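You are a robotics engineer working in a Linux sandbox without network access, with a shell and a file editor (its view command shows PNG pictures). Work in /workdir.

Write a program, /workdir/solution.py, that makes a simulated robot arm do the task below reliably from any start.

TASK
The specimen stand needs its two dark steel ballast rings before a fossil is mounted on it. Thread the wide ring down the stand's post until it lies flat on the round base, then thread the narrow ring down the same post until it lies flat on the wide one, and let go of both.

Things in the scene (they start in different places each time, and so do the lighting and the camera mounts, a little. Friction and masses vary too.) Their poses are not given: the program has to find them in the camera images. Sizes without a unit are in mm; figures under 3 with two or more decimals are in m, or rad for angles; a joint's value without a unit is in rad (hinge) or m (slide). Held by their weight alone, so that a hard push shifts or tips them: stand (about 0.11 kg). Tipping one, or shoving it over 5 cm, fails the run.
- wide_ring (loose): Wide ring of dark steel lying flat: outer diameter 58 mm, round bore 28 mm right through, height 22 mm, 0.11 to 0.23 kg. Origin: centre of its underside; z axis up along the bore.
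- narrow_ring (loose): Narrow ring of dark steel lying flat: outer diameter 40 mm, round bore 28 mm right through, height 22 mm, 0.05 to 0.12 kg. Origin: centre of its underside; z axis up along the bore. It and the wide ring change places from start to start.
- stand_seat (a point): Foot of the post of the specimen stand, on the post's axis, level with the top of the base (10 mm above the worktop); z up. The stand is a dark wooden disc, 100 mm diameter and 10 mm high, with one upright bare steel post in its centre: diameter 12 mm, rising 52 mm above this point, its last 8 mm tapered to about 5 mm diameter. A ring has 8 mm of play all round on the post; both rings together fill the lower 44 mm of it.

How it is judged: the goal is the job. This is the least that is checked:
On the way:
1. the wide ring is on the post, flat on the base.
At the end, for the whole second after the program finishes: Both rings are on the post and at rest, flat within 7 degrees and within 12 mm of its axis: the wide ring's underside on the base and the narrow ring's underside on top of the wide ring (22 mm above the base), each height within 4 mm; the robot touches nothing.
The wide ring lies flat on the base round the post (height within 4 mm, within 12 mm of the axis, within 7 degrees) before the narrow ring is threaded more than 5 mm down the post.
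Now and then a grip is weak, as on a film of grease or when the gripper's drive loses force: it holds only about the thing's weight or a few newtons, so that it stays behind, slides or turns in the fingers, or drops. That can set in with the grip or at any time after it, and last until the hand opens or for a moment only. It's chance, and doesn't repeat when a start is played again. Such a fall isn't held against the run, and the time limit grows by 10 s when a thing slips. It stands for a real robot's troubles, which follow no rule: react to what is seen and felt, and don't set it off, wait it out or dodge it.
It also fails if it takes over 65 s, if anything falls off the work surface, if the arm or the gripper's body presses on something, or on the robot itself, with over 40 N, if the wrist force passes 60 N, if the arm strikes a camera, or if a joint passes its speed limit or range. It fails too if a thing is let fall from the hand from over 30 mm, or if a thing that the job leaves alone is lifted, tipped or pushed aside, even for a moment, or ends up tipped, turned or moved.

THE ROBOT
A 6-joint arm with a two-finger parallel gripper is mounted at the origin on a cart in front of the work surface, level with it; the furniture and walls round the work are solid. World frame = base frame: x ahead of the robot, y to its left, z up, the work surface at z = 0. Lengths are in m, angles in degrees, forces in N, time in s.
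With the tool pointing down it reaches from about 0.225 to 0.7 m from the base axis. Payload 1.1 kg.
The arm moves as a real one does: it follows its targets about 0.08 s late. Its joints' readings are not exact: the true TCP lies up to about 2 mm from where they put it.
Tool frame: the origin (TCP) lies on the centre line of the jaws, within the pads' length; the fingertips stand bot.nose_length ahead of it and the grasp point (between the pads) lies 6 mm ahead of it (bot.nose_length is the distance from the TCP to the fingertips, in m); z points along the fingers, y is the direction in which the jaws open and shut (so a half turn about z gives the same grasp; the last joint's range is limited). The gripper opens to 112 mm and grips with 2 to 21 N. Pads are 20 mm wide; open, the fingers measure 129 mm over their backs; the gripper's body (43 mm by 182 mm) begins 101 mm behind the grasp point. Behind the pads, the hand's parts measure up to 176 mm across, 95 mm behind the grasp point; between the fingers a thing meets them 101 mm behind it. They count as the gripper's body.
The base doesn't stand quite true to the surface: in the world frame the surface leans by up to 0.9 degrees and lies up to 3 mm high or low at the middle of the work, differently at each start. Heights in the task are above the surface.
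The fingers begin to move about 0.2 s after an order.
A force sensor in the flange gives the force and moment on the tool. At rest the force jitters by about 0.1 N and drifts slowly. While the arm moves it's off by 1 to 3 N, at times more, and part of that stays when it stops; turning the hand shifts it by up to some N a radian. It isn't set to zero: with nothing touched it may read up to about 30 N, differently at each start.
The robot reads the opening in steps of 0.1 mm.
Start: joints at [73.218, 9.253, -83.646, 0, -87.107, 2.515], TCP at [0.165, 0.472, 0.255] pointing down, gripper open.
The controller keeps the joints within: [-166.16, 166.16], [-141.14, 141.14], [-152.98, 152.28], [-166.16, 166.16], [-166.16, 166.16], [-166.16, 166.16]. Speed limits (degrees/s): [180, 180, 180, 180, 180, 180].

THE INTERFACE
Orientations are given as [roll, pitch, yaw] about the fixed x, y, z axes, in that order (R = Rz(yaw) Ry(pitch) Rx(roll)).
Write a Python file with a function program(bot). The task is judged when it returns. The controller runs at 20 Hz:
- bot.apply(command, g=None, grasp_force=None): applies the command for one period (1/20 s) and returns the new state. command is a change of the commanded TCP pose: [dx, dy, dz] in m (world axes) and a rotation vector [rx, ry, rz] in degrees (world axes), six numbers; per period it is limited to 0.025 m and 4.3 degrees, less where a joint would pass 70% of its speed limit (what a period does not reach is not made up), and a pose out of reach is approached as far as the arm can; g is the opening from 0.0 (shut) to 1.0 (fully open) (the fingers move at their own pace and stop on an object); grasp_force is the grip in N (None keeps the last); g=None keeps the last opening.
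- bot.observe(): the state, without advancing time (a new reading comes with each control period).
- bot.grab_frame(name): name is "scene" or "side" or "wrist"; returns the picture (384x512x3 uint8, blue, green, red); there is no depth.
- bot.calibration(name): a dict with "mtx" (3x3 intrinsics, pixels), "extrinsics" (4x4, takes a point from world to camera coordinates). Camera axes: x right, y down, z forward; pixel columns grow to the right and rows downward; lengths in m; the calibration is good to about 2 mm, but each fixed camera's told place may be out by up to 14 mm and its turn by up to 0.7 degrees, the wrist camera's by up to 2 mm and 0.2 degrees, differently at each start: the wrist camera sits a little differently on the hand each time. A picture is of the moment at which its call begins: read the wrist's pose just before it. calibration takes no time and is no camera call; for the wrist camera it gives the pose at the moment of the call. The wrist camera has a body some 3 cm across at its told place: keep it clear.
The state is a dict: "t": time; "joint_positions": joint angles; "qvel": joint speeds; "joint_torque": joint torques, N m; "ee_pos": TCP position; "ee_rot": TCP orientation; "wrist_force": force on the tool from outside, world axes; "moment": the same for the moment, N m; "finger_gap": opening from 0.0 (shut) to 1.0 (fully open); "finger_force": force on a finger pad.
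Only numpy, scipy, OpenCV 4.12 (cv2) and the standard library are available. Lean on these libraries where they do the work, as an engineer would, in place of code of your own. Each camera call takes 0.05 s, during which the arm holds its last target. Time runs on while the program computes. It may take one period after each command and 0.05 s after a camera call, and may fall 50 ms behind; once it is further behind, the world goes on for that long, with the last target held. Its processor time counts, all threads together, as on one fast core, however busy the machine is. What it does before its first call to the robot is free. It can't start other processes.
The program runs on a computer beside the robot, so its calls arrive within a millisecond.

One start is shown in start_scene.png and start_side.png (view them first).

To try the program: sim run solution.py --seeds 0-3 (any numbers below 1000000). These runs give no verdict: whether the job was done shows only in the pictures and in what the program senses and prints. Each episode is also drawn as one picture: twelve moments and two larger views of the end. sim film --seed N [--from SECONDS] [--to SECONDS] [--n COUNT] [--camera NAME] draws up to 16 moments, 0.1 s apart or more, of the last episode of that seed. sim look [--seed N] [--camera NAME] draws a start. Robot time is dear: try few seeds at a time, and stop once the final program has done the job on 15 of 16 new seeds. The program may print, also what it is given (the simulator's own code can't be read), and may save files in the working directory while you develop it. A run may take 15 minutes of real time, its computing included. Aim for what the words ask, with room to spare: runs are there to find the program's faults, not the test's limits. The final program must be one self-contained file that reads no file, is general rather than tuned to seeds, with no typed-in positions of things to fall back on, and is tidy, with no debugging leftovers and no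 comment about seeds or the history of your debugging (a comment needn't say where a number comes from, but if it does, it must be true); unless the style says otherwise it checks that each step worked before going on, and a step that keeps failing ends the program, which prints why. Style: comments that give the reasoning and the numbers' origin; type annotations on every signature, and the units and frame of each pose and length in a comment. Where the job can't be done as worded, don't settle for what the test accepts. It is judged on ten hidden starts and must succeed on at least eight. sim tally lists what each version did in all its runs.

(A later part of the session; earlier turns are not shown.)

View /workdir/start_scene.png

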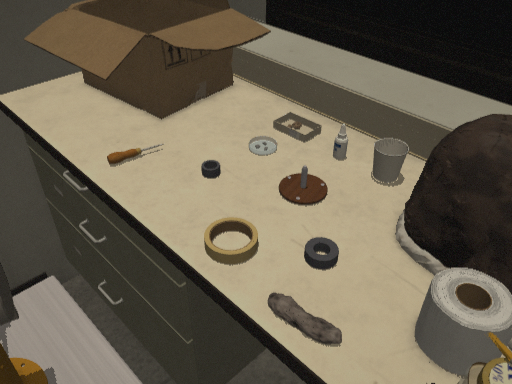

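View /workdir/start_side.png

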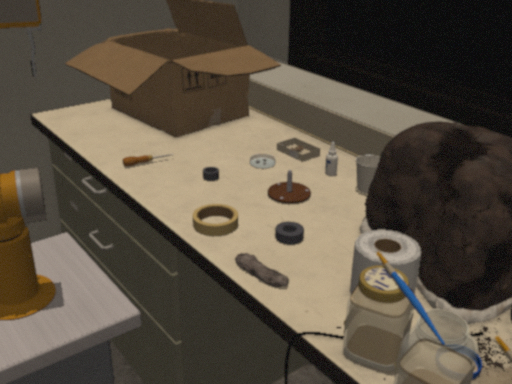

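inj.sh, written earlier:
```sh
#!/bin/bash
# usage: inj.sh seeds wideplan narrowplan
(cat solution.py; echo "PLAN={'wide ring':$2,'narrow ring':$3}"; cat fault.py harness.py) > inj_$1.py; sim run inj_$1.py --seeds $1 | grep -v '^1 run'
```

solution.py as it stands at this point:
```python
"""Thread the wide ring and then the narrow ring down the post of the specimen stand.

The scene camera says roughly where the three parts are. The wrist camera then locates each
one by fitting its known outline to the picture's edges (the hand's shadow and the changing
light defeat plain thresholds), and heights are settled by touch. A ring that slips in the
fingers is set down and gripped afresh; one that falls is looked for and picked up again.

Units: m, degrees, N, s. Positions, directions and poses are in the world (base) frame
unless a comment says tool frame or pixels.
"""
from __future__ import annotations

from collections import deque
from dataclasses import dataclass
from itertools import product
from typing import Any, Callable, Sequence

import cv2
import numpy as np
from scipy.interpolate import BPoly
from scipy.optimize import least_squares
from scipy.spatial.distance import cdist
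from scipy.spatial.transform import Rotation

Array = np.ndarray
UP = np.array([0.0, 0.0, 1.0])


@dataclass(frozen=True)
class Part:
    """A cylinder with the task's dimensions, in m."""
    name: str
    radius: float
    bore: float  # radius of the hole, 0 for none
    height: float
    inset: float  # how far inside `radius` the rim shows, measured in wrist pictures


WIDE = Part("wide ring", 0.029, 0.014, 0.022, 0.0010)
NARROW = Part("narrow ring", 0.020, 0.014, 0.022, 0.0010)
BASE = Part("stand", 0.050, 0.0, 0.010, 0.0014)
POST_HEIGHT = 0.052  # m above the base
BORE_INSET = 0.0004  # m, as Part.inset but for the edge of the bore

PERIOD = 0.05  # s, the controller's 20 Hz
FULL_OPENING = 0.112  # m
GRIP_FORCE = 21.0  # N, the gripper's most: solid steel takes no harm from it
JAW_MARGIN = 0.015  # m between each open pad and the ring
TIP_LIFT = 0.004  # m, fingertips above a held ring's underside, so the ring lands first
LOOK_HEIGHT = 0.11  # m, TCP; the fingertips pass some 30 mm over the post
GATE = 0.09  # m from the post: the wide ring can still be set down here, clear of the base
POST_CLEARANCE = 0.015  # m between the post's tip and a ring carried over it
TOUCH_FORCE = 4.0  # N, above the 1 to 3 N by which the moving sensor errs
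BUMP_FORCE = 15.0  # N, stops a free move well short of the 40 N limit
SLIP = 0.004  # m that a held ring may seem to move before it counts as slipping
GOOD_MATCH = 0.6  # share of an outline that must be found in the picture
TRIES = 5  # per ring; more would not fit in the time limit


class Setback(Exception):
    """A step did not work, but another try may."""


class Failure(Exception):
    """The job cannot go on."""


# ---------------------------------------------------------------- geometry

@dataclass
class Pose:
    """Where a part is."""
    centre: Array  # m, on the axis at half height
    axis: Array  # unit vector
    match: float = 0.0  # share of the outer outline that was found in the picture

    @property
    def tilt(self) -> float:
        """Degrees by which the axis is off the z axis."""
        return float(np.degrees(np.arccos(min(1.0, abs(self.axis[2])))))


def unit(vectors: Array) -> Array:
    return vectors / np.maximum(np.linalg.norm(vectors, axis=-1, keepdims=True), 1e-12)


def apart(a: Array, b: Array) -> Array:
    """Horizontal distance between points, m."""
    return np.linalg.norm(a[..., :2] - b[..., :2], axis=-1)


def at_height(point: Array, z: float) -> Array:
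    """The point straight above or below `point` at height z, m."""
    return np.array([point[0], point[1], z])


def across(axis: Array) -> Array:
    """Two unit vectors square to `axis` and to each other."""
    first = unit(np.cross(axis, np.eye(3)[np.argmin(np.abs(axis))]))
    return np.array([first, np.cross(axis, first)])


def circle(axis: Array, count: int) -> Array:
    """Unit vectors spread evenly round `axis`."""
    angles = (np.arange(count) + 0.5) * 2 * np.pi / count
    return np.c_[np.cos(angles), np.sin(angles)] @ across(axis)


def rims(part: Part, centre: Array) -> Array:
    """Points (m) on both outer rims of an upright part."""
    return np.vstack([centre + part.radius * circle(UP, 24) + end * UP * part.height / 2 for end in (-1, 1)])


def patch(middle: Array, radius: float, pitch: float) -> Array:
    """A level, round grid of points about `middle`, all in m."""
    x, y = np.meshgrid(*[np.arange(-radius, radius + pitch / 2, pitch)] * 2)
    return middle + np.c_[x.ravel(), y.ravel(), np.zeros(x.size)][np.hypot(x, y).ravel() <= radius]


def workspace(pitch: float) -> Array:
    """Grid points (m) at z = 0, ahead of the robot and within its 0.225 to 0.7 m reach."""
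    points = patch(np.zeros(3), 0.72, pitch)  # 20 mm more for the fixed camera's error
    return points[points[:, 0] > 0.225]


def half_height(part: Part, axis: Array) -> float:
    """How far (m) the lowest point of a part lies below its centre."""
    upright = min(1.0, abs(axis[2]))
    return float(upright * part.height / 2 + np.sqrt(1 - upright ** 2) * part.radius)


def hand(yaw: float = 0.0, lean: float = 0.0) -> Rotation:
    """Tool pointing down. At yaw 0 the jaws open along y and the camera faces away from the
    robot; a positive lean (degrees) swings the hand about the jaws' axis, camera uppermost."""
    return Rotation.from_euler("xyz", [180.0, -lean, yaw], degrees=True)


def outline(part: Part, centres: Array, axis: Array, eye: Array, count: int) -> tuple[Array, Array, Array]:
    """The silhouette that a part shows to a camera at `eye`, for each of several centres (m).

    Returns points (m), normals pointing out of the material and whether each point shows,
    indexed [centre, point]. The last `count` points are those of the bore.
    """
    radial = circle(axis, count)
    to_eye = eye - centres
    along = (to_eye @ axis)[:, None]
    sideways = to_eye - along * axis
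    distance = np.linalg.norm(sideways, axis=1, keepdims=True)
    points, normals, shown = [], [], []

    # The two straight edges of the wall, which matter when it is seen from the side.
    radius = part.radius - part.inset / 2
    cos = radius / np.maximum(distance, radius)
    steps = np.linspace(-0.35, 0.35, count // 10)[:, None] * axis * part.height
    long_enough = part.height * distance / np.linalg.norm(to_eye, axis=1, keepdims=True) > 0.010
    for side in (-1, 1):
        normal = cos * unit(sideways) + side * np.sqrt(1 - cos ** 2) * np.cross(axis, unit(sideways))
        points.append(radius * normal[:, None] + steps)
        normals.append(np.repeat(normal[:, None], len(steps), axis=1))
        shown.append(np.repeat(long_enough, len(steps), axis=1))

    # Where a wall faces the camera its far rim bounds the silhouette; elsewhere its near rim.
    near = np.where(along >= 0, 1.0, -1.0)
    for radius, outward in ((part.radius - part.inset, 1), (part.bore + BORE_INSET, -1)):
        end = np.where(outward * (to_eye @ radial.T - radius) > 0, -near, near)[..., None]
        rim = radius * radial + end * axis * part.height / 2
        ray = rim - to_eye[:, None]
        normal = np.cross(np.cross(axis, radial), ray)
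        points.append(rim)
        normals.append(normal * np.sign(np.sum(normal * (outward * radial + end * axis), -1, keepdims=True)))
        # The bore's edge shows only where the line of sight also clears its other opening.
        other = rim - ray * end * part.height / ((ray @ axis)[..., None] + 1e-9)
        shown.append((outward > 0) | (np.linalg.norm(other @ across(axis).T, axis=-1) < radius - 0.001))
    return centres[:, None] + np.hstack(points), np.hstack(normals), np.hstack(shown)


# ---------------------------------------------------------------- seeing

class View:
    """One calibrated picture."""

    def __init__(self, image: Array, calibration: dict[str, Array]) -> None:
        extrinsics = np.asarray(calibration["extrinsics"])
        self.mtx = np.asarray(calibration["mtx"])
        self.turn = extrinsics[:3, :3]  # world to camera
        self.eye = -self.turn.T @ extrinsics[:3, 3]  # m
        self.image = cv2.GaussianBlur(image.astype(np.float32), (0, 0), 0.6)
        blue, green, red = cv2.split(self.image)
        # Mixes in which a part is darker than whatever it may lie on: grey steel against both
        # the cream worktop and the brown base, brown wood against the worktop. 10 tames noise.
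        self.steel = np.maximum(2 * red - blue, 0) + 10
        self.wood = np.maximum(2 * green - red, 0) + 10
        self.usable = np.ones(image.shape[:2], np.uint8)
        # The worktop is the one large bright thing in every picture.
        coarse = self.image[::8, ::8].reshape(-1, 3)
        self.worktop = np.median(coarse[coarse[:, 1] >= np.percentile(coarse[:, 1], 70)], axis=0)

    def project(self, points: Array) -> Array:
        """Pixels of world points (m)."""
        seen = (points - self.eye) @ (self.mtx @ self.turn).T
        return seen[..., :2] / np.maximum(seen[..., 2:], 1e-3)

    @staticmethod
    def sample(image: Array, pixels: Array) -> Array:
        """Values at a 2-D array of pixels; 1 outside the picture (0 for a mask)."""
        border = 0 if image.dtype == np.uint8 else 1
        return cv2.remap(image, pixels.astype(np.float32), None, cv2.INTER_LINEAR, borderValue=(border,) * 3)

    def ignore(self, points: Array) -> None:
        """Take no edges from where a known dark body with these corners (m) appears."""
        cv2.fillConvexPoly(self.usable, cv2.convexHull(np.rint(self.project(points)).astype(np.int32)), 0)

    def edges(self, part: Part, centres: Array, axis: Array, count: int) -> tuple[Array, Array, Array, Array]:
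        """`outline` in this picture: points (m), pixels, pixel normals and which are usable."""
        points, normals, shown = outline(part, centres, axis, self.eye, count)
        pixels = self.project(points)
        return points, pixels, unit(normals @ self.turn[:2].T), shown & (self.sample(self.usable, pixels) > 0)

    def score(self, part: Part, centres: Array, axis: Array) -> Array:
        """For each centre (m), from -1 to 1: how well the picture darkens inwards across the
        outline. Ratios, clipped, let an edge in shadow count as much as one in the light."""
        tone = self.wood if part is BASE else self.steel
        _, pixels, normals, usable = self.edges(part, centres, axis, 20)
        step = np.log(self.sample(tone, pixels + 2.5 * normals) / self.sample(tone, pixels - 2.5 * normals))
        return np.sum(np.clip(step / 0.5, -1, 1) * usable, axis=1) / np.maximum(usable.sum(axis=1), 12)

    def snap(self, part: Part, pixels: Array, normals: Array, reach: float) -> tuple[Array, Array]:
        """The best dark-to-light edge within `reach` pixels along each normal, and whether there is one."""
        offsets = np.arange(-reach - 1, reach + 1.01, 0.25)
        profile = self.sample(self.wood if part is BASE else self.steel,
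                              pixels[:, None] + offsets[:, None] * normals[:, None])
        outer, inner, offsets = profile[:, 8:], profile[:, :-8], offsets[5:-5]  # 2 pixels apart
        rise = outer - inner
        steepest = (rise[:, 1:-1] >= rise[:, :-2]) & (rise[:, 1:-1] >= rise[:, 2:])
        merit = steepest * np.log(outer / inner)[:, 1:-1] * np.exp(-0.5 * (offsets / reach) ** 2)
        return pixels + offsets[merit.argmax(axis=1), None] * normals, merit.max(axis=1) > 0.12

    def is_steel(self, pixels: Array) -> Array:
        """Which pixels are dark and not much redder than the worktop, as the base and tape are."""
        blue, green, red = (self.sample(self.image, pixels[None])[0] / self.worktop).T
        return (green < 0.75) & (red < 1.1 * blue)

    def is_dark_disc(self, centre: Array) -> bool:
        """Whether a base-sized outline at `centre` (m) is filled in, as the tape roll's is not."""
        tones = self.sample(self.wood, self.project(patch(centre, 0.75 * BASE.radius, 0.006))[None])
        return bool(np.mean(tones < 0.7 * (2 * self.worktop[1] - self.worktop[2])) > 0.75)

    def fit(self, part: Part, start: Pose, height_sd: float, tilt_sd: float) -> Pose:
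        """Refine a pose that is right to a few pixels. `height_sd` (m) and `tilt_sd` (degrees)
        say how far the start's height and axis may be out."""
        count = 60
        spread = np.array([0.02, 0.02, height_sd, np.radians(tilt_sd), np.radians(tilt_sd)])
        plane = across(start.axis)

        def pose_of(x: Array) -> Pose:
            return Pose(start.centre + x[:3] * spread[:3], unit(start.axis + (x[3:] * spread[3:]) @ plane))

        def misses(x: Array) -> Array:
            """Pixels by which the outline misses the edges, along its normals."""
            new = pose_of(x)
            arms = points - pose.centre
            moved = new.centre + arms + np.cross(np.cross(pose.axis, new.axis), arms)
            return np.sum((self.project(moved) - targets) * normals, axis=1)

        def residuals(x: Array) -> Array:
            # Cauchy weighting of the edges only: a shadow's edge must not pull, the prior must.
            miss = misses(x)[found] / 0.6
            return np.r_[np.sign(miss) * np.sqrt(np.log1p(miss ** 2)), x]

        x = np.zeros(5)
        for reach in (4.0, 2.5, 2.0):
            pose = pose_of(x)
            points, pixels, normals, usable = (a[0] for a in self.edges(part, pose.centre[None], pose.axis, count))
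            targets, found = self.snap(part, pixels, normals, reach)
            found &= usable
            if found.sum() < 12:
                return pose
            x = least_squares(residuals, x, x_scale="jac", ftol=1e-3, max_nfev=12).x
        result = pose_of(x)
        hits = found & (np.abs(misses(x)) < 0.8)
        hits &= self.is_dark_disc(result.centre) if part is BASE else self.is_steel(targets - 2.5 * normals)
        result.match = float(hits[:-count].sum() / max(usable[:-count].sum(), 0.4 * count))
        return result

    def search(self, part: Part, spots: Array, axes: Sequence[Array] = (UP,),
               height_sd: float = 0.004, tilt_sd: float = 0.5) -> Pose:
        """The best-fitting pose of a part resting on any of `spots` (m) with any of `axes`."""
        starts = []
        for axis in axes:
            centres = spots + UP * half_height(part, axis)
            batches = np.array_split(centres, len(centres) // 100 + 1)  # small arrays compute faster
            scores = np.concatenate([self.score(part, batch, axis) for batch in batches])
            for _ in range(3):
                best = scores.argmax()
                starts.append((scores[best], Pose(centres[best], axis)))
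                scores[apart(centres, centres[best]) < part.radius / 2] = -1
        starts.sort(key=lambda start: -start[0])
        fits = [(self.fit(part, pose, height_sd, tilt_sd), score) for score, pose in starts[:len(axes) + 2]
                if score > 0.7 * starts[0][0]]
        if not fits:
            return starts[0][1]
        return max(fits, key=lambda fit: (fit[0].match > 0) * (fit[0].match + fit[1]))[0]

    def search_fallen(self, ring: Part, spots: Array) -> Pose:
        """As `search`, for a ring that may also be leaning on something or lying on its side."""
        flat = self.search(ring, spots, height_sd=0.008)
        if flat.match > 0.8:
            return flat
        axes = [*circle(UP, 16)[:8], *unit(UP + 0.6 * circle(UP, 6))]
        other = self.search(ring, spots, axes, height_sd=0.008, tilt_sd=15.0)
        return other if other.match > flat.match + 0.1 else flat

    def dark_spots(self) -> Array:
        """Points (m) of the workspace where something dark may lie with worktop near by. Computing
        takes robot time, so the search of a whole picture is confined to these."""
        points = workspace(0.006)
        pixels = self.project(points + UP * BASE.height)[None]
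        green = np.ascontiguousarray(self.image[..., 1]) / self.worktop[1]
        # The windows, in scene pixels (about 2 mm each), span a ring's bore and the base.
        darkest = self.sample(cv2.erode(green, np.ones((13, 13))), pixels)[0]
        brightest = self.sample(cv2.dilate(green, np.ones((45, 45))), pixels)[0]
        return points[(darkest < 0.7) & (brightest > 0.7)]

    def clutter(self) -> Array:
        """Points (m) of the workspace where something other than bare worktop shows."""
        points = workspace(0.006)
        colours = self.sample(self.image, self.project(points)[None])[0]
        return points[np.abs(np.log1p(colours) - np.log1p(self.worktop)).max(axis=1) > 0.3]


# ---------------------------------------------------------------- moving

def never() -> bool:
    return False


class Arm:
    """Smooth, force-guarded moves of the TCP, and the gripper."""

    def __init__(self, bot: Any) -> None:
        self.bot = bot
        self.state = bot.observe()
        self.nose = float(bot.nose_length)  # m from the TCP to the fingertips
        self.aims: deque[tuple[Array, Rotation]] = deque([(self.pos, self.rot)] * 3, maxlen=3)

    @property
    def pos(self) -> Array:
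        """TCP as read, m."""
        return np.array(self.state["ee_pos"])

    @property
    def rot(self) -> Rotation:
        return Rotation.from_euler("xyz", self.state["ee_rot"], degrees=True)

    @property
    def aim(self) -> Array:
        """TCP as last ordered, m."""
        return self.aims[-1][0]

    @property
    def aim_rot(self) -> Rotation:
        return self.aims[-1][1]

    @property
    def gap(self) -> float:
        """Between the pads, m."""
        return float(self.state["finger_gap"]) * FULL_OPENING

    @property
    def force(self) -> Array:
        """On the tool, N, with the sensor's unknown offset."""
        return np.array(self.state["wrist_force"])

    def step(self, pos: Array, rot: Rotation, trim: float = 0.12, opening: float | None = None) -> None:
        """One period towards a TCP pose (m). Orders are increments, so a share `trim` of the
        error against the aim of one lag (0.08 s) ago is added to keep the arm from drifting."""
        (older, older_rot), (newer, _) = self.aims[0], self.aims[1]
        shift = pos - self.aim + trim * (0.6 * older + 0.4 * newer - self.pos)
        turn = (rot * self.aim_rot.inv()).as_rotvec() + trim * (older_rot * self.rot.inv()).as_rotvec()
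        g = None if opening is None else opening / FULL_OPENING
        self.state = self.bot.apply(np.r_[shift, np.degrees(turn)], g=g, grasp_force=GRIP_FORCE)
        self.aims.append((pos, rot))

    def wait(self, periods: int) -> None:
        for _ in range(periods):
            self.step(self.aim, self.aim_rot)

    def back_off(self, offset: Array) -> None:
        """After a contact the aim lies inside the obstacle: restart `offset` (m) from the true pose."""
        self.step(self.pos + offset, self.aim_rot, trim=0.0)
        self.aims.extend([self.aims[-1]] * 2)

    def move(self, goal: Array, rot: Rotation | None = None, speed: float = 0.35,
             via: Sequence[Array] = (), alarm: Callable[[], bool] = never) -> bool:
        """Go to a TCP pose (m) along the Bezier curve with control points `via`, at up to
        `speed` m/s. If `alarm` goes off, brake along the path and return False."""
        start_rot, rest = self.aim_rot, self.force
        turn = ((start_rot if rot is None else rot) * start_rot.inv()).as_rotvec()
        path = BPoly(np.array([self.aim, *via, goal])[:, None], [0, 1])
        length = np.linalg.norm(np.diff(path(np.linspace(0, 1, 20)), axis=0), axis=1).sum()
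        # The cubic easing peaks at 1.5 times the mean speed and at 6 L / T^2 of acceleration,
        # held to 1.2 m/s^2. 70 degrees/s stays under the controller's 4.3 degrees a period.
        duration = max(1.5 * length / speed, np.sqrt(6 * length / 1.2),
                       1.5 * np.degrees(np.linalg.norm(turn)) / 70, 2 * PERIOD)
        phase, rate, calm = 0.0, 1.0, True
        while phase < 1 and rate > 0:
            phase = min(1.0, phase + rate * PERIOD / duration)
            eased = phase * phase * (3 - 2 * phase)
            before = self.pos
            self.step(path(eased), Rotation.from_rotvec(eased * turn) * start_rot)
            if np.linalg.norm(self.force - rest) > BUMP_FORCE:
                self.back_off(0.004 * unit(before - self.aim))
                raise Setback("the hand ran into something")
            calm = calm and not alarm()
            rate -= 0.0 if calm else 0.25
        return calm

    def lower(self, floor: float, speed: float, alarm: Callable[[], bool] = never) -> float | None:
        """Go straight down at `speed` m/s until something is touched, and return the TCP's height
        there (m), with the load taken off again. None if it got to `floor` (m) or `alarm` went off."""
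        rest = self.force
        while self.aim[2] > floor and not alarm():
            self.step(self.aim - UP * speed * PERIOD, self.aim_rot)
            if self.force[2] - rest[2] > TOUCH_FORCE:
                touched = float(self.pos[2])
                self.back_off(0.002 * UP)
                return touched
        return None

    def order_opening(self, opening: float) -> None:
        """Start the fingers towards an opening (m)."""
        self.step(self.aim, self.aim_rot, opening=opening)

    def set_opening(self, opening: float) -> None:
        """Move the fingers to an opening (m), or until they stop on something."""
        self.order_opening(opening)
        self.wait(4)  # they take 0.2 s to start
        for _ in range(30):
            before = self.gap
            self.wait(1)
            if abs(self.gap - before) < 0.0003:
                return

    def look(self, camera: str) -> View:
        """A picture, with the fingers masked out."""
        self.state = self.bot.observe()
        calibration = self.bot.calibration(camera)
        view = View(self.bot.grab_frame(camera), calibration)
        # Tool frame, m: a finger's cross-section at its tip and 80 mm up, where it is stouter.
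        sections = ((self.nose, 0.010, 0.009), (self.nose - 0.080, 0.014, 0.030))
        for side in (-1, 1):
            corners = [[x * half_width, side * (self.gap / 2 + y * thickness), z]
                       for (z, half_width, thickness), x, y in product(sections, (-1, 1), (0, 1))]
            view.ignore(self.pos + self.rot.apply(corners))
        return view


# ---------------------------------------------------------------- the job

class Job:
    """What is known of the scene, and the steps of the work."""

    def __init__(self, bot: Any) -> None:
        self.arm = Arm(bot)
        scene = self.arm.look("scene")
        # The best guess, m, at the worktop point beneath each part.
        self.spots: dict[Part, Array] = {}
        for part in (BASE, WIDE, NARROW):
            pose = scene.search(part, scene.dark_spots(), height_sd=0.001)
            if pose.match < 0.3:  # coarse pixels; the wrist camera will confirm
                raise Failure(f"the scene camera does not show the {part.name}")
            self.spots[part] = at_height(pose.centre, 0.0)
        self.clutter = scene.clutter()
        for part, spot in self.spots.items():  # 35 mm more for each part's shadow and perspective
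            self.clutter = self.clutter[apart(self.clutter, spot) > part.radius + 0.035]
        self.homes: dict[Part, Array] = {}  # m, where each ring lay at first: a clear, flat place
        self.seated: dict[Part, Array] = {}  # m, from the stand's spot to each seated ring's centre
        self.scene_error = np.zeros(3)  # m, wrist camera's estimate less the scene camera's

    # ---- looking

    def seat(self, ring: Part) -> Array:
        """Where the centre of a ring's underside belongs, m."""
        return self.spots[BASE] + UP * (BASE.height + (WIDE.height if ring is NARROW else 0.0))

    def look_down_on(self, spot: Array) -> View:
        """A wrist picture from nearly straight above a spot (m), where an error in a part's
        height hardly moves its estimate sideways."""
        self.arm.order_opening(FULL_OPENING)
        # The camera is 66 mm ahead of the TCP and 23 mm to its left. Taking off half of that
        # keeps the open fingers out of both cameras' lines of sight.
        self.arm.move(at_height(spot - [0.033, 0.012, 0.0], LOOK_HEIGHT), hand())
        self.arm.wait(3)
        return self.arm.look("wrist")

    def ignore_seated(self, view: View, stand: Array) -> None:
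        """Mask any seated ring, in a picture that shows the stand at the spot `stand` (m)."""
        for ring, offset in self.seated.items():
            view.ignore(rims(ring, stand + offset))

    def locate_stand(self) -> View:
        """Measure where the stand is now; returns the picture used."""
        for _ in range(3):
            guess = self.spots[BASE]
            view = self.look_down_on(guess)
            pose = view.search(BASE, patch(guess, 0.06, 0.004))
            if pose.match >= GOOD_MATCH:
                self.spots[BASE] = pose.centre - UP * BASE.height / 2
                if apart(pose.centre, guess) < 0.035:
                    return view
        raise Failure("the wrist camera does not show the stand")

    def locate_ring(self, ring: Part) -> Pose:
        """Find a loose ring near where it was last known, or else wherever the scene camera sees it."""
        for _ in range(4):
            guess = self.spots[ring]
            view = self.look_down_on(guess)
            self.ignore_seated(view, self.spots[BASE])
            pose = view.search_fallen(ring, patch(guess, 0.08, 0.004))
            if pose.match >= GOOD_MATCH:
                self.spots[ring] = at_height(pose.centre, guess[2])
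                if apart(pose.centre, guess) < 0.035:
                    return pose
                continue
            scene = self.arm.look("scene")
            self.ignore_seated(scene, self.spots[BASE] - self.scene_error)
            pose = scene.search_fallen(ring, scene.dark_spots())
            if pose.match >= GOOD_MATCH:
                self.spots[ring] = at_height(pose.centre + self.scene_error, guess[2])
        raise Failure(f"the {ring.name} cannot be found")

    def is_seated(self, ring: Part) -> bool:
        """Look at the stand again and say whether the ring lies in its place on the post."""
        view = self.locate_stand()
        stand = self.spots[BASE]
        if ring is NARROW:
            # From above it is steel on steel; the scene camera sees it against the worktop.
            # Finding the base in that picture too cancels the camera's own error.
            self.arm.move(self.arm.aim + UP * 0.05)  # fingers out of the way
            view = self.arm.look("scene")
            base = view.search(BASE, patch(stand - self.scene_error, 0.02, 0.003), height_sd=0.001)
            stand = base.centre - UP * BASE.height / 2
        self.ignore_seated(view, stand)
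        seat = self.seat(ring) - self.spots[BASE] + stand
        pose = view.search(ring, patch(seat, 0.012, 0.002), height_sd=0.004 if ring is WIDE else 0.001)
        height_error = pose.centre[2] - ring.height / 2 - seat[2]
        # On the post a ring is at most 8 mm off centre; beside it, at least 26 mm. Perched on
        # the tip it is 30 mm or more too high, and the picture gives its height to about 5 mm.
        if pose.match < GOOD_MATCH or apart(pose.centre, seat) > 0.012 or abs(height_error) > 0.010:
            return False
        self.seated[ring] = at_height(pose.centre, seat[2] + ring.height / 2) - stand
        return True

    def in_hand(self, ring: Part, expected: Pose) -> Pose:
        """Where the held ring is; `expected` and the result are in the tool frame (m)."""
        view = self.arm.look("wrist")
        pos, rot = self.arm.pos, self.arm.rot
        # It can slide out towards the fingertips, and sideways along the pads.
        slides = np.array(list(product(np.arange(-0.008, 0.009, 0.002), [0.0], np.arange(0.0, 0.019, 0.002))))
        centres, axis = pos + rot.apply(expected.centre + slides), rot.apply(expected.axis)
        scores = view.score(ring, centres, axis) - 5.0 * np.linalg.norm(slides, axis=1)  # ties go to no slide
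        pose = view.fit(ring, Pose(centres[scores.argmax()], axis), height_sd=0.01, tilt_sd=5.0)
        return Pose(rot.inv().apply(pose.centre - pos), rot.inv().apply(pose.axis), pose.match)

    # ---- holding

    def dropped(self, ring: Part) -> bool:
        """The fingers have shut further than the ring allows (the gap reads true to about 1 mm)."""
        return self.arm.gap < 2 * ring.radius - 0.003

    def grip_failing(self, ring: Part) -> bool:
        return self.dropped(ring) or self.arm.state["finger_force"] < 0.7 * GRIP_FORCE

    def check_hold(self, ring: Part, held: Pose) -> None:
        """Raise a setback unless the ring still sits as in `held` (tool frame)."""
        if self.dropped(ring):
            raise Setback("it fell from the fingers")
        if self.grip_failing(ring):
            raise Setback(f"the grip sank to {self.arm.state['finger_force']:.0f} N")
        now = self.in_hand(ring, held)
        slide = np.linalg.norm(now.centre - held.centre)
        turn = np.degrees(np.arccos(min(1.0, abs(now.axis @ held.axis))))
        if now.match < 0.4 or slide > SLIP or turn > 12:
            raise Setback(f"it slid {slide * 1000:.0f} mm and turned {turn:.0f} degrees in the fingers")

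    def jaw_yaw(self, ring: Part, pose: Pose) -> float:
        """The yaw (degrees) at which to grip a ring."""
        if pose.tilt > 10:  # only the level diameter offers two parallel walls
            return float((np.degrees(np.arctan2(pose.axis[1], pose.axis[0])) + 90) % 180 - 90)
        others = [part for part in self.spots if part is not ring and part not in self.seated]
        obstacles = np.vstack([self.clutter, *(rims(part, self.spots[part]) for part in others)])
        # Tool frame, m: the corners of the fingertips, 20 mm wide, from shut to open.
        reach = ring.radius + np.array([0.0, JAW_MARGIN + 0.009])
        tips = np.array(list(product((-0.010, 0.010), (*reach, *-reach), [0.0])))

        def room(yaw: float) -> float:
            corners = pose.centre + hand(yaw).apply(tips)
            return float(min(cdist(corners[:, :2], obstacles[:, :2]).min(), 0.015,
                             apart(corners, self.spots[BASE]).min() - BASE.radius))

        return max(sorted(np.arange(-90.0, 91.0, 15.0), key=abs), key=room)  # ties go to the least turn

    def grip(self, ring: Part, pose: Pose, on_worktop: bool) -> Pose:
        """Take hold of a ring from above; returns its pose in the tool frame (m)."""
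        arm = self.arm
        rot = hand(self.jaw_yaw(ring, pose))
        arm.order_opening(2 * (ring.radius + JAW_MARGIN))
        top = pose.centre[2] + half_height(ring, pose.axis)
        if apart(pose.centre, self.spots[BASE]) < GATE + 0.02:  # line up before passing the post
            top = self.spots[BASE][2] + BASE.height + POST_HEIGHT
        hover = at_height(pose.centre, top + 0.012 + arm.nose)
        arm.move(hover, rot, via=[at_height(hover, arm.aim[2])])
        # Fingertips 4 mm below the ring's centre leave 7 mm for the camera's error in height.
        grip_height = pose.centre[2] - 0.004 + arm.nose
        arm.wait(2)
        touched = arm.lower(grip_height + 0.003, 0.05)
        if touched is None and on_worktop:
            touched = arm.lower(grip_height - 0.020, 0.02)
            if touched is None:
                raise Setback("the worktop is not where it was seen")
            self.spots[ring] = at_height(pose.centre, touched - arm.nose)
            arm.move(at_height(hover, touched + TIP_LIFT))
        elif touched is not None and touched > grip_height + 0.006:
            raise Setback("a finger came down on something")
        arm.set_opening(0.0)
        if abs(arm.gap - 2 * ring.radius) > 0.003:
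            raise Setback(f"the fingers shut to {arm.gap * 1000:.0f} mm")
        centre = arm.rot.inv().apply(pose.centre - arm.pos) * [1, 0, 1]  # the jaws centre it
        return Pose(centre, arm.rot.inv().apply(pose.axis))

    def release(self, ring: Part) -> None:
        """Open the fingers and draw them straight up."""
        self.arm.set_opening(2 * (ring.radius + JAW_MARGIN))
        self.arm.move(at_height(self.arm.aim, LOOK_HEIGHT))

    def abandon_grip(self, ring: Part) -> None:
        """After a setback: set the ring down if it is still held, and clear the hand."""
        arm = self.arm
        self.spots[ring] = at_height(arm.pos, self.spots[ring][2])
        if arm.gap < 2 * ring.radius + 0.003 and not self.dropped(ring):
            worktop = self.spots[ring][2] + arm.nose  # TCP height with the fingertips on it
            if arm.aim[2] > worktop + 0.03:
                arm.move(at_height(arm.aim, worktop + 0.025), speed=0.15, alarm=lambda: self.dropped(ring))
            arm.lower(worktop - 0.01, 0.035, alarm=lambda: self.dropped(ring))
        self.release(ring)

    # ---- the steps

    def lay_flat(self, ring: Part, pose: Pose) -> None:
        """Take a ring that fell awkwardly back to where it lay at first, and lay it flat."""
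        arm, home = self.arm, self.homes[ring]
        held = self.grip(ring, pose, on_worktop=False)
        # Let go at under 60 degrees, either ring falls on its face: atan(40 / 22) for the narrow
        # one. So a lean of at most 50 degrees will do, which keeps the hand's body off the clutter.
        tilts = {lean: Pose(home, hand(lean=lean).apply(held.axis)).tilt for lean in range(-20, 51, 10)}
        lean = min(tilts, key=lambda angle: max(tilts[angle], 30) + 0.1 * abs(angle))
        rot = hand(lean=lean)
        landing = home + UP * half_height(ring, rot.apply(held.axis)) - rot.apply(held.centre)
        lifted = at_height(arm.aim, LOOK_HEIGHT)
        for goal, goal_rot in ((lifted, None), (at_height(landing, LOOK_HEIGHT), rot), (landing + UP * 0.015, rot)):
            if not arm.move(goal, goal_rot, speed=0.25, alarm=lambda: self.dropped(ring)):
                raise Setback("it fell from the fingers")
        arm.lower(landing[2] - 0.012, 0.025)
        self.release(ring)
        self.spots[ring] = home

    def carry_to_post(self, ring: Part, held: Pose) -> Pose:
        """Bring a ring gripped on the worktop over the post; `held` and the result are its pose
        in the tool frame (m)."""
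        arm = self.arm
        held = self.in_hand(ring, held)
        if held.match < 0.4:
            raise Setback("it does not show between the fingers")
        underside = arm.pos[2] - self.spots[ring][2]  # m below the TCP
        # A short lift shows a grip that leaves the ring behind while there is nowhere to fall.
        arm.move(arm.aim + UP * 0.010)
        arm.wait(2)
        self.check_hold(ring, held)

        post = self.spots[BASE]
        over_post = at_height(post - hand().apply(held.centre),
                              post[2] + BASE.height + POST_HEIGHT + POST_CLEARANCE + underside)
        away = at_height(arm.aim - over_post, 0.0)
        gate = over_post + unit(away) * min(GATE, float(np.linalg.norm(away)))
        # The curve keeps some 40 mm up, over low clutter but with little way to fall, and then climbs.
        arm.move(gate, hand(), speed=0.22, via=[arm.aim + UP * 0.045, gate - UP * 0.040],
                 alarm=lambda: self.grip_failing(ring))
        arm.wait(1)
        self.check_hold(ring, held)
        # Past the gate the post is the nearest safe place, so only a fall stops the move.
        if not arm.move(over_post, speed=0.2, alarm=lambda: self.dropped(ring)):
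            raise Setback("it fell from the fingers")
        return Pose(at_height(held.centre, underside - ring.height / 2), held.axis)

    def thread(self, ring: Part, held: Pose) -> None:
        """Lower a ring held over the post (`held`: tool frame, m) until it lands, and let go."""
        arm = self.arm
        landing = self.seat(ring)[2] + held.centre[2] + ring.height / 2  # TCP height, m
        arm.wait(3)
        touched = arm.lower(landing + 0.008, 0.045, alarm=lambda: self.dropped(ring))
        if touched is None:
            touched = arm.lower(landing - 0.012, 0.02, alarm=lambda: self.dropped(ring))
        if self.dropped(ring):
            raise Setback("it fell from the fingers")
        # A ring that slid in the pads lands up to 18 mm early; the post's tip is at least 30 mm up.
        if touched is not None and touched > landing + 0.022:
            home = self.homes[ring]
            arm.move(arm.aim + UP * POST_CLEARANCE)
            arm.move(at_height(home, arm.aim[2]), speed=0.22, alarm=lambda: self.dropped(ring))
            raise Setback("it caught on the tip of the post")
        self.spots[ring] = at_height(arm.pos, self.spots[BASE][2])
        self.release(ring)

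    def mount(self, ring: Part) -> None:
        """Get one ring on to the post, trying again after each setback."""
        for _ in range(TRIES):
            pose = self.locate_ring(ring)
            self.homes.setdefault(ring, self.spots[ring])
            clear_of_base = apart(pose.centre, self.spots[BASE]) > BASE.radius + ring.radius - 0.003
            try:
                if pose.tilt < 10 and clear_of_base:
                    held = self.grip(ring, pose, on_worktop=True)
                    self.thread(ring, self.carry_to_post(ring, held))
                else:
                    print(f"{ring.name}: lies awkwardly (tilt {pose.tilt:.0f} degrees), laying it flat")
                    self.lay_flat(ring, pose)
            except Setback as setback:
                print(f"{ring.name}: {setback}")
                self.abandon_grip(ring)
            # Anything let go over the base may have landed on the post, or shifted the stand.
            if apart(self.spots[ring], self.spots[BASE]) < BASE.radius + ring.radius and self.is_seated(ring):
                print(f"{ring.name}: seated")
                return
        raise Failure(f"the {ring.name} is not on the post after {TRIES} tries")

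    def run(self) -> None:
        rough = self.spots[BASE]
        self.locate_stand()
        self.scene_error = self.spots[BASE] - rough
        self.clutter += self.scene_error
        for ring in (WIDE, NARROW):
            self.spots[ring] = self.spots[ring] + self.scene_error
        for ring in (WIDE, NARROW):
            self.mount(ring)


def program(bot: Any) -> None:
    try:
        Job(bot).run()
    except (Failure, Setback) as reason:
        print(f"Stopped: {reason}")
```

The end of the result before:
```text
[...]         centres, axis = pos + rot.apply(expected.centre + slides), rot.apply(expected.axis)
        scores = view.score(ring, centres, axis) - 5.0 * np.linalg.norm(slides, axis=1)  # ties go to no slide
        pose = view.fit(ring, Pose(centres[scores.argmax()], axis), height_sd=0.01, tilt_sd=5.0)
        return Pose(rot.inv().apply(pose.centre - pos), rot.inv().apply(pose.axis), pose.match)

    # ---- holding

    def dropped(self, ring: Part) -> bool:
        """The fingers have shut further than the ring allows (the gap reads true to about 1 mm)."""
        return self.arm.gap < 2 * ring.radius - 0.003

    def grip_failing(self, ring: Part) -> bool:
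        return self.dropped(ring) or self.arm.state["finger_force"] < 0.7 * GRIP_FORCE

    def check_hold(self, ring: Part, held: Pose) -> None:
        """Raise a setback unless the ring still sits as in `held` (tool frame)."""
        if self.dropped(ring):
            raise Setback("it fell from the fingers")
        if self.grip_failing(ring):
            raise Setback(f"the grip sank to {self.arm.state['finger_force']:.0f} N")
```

```bash
cd /workdir; python3 - <<'E'
s=open('solution.py').read()
def rep(a,b):
    global s
    assert s.count(a)==1,a
    s=s.replace(a,b)
def between(a,b,new):
    global s
    i=s.index(a); j=s.index(b,i); s=s[:i]+new+s[j:]
rep("from collections import deque\n","from collections import deque\nfrom contextlib import suppress\n")
between('def rims(','def patch(','''def rims(part: Part, centre: Array, margin: float = 0.0) -> Array:
    """Points on both outer rims of an upright part, `margin` further out; all in m."""
    rim = centre + (part.radius + margin) * circle(UP, 24)
    return np.vstack([rim - UP * part.height / 2, rim + UP * part.height / 2])


''')
rep('''        self.seated: dict[Part, Array] = {}  # m, from the stand's spot to each seated ring's centre
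''','''        self.seated: dict[Part, Array] = {}  # m, from the stand's spot to each ring's centre on it
''')
between('    def ignore_seated','    def locate_stand','''    def ignore_wide(self, view: View, stand: Array, margin: float) -> None:
        """Mask the wide ring, once seated, in a picture that shows the stand's spot at `stand` (m)."""
        if WIDE in self.seated:
            view.ignore(rims(WIDE, stand + self.seated[WIDE], margin))

''')
rep('''            self.ignore_seated(view, self.spots[BASE])
            pose = view.search_fallen(ring, patch(guess, 0.08, 0.004))
''','''            self.ignore_wide(view, self.spots[BASE], margin=0.002)
            pose = view.search_fallen(ring, patch(guess, 0.14, 0.004))
''')
rep("self.ignore_seated(scene, self.spots[BASE] - self.scene_error)","self.ignore_wide(scene, self.spots[BASE] - self.scene_error, margin=0.004)")
between('    def is_seated','    def check_hold','''    def shows_seated(self, ring: Part, view: View, stand: Array, height_sd: float) -> bool:
        """Whether a picture with the stand's spot at `stand` (m) shows the ring in its place."""
        seat = self.seat(ring) - self.spots[BASE] + stand
        pose = view.search(ring, patch(seat, 0.012, 0.002), height_sd=height_sd)
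        height_error = pose.centre[2] - ring.height / 2 - seat[2]
        # On the post a ring is at most 8 mm off centre; beside it, at least 26 mm. Perched on
        # the tip it is 30 mm or more too high, and the picture gives its height to about 5 mm.
        if pose.match < GOOD_MATCH or apart(pose.centre, seat) > 0.012 or abs(height_error) > 0.010:
            return False
        self.seated[ring] = at_height(pose.centre, seat[2] + ring.height / 2) - stand
        return True

    def is_seated(self, ring: Part) -> bool:
        """Measure the stand and the wide ring again, as either may have been knocked, and say
        whether `ring` lies in its place on the post."""
        view = self.locate_stand()
        wide_seated = self.shows_seated(WIDE, view, self.spots[BASE], height_sd=0.004)
        if ring is WIDE:
            return wide_seated
        # From above the narrow ring is steel on steel; the scene camera sees it against the
        # worktop. Finding the base in that picture too cancels the camera's own error.
        self.arm.move(self.arm.aim + UP * 0.05)  # fingers out of the way
        view = self.arm.look("scene")
        base = view.search(BASE, patch(self.spots[BASE] - self.scene_error, 0.02, 0.003), height_sd=0.001)
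        stand = base.centre - UP * BASE.height / 2
        self.ignore_wide(view, stand, margin=0.0)
        return self.shows_seated(NARROW, view, stand, height_sd=0.001)

    def in_hand(self, ring: Part, expected: Pose) -> Pose:
        """Where the held ring is; `expected` and the result are in the tool frame (m)."""
        view = self.arm.look("wrist")
        pos, rot = self.arm.pos, self.arm.rot
        # It can slide out towards the fingertips, and sideways along the pads.
        slides = np.array(list(product(np.arange(-0.008, 0.009, 0.002), [0.0], np.arange(0.0, 0.019, 0.002))))
        centres, axis = pos + rot.apply(expected.centre + slides), rot.apply(expected.axis)
        scores = view.score(ring, centres, axis) - 5.0 * np.linalg.norm(slides, axis=1)  # ties go to no slide
        pose = view.fit(ring, Pose(centres[scores.argmax()], axis), height_sd=0.01, tilt_sd=5.0)
        return Pose(rot.inv().apply(pose.centre - pos), rot.inv().apply(pose.axis), pose.match)

    def glance_at_stand(self, ring: Part, held: Pose) -> None:
        """Update the stand's place if it shows past the ring in hand (`held`: tool frame, m)."""
        view = self.arm.look("wrist")
        view.ignore(rims(ring, self.arm.pos + self.arm.rot.apply(held.centre), margin=0.002))
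        pose = view.search(BASE, patch(self.spots[BASE], 0.02, 0.004), height_sd=0.001)
        if pose.match >= GOOD_MATCH:
            self.spots[BASE] = at_height(pose.centre, self.spots[BASE][2])

    # ---- holding

    def dropped(self, ring: Part) -> bool:
        """The fingers have shut further than the ring allows (the gap reads true to about 1 mm)."""
        return self.arm.gap < 2 * ring.radius - 0.003

    def grip_failing(self, ring: Part) -> bool:
        """The ring is gone, or the pads press well below the force ordered."""
        return self.dropped(ring) or self.arm.state["finger_force"] < 0.7 * GRIP_FORCE

''')
between('        top = pose.centre[2] + half','        arm.set_opening(0.0)','''        underside = pose.centre[2] - half_height(ring, pose.axis)
        top = 2 * pose.centre[2] - underside
        # The pads must reach past the ring's middle, yet the camera's height may be 5 mm out.
        tips = max(underside + 0.008, pose.centre[2] - 0.010)
        base_top = self.spots[BASE][2] + BASE.height
        if apart(pose.centre, self.spots[BASE]) < GATE:
            top = max(top, base_top + POST_HEIGHT)  # line up before passing the post
            tips = max(tips, base_top + 0.004)  # and shut above the base
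        hover = at_height(pose.centre, top + 0.012 + arm.nose)
        arm.move(hover, rot, via=[at_height(hover, arm.aim[2])])
        arm.wait(2)
        touched = arm.lower(tips + arm.nose, 0.05)
        if touched is not None and touched - arm.nose > pose.centre[2] + 0.003:
            self.clutter = np.vstack([self.clutter, fingertips(ring, pose.centre, rot)])
            raise Setback("a finger came down on something")
        if on_worktop:
            if touched is None:
                touched = arm.lower(underside - 0.012 + arm.nose, 0.02)
            if touched is None:
                raise Setback("the worktop is not where it was seen")
            self.spots[ring] = at_height(pose.centre, touched - arm.nose)
            arm.move(at_height(hover, touched + TIP_LIFT))
''')
rep('''        # Tool frame, m: the corners of the fingertips, 20 mm wide, from shut to open.
        reach = ring.radius + np.array([0.0, JAW_MARGIN + 0.009])
        tips = np.array(list(product((-0.010, 0.010), (*reach, *-reach), [0.0])))
''','')
rep('''            corners = pose.centre + hand(yaw).apply(tips)
''','''            """The fingers' clearance, m; 15 mm is as good as more."""
            corners = fingertips(ring, pose.centre, hand(yaw))
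''')
rep('''def outline(''','''def fingertips(ring: Part, centre: Array, rot: Rotation) -> Array:
    """Corners (m) of the area that the fingertips, 20 mm by about 9 mm, sweep to grip a ring."""
    reach = ring.radius + np.array([0.0, JAW_MARGIN + 0.009])
    return centre + rot.apply(list(product((-0.010, 0.010), (*reach, *-reach), [0.0])))


def outline(''')
rep('''            if arm.aim[2] > worktop + 0.03:
                arm.move(at_height(arm.aim, worktop + 0.025), speed=0.15, alarm=lambda: self.dropped(ring))
            arm.lower(worktop - 0.01, 0.035, alarm=lambda: self.dropped(ring))
''','''            with suppress(Setback):  # a bump on the way down means that it has landed
                if arm.aim[2] > worktop + 0.03:
                    arm.move(at_height(arm.aim, worktop + 0.025), speed=0.15, alarm=lambda: self.dropped(ring))
                arm.lower(worktop - 0.01, 0.035, alarm=lambda: self.dropped(ring))
''')
rep('''        rot = hand(lean=lean)
''','''        # Leaning straight back would line the hand up with the forearm, the wrist's singularity.
        bearing = np.degrees(np.arctan2(home[1], home[0]))
        rot = hand(bearing + np.copysign(30.0, bearing), lean) if lean else hand()
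''')
between('        post = self.spots[BASE]\n','        return Pose(at_height(held','''        height = self.spots[BASE][2] + BASE.height + POST_HEIGHT + POST_CLEARANCE + underside  # TCP, m
        away = at_height(arm.aim - self.spots[BASE], 0.0)
        gate = at_height(self.spots[BASE], height) + unit(away) * min(GATE, float(np.linalg.norm(away)))
        # The curve keeps some 40 mm up, over low clutter but with little way to fall, and then climbs.
        arm.move(gate, hand(), speed=0.22, via=[arm.aim + UP * 0.045, gate - UP * 0.040],
                 alarm=lambda: self.grip_failing(ring))
        arm.wait(1)
        self.glance_at_stand(ring, held)
        self.check_hold(ring, held)
        # Past the gate the post is the nearest safe place, so only a fall stops the move.
        over_post = at_height(self.spots[BASE] - hand().apply(held.centre), height)
        if not arm.move(over_post, speed=0.2, alarm=lambda: self.dropped(ring)):
            raise Setback("it fell from the fingers")
''')
rep('''            # Anything let go over the base may have landed on the post, or shifted the stand.
            if apart(self.spots[ring], self.spots[BASE]) < BASE.radius + ring.radius and self.is_seated(ring):
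''','''            # Even a ring that fell may have landed on the post, if it fell inside the gate.
            if apart(self.spots[ring], self.spots[BASE]) < GATE - 0.005 and self.is_seated(ring):
''')
open('solution.py','w').write(s)
s=open('fault.py').read()
s+='''
_gl = Job.glance_at_stand
def _g(self, ring, held):
    a = self.spots[BASE]; _gl(self, ring, held); print('   glance', ((self.spots[BASE]-a)*1000).round(1))
Job.glance_at_stand = _g
'''
open('fault.py','w').write(s)
E
./inj.sh 16 "('gate',.1,4)" "('gate',.15,4)" > o1 & ./inj.sh 17 "('gate',.2,4)" "('gate',.1,4)" > o2 & ./inj.sh 18 "('gate',.15,4)" "('gate',.25,4)" > o3 & wait; cat o1 o2 o3
```

```text
seed 16: ran (50.43 s, 1.33 s of it while the program computed)
  peaks (forces smoothed over 0.04 s; joint_speed as a share of its limit): {'wrist_N': 7.01, 'joint_speed': 0.36}
  printed:
       t 4.7 ring from post [-137. -147.   13.] tilt 0 match 0.98
       glance [-0.9 -0.9  0. ]
       fault at 9.02 0.092
    wide ring: it fell from the fingers
       t 13.6 ring from post [-46. -40.  21.] tilt 1 match 0.9
    wide ring: lies awkwardly (tilt 1 degrees), laying it flat
       t 21.2 ring from post [-138. -146.   13.] tilt 0 match 1.0
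       glance [-0.8 -0.6  0. ]
    wide ring: seated
       t 30.0 stand [583.   11.1   3.4]
       t 31.2 ring from post [-83. 160.  11.] tilt 1 match 0.97
       glance [0.1 1.1 0. ]
       fault at 35.58 0.089
    narrow ring: it fell from the fingers
       t 40.3 ring from post [-47.  90.  13.] tilt 1 match 0.83
       glance [0.2 1.3 0. ]
    narrow ring: seated
       t 49.1 stand [583.6  10.    3.4]
    d/r_1799225783_8469.pkl
seed 16 drawn, picture: /workdir/pics/film_37_16.png
seed 17: ran (44.65 s, 0.6 s of it while the program computed)
  peaks (forces smoothed over 0.04 s; joint_speed as a share of its limit): {'wrist_N': 7.01, 'joint_speed': 0.38}
  printed:
       t 4.8 ring from post [-146.  228.   14.] tilt 0 match 1.0
       glance [-0.2  0.2  0. ]
       fault at 9.79 0.085
    wide ring: it fell from the fingers
       t 13.3 ring from post [-28.  79.  12.] tilt 0 match 1.0
       glance [ 0.1 -0.1  0. ]
    wide ring: seated
       t 23.7 stand [608.  -21.4   1. ]
       t 25.0 ring from post [-103. -177.   12.] tilt 0 match 1.0
       glance [-0.4 -0.8  0. ]
       fault at 29.53 0.09
    narrow ring: it fell from the fingers
       t 34.4 ring from post [-49. -94.  12.] tilt 1 match 1.0
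       glance [-0.3 -0.8  0. ]
    narrow ring: seated
       t 43.2 stand [608.  -21.4   1. ]
    d/r_1799225765_8961.pkl
seed 17 drawn, picture: /workdir/pics/film_35_17.png
seed 18: ran (43.93 s, 0.58 s of it while the program computed)
  peaks (forces smoothed over 0.04 s; joint_speed as a share of its limit): {'wrist_N': 5.32, 'joint_speed': 0.37}
  printed:
       t 4.6 ring from post [-35. 180.  12.] tilt 0 match 1.0
       glance [ 0.3 -0.7  0. ]
       fault at 8.91 0.091
    wide ring: it fell from the fingers
       t 12.6 ring from post [-18. 116.  12.] tilt 0 match 0.93
       glance [ 0.3 -0.7  0. ]
    wide ring: seated
       t 21.3 stand [570.5  42.1   2.7]
       t 22.7 ring from post [ -90. -233.   10.] tilt 1 match 1.0
       glance [-0.3 -0.9  0. ]
       fault at 27.51 0.078
    narrow ring: it fell from the fingers
       t 32.2 ring from post [-24. -87.  12.] tilt 1 match 1.0
       glance [-0.2 -0.8  0. ]
    narrow ring: seated
       t 42.5 stand [570.8  43.3   2.9]
    d/r_1799225771_449.pkl
seed 18 drawn, picture: /workdir/pics/film_36_18.png
```

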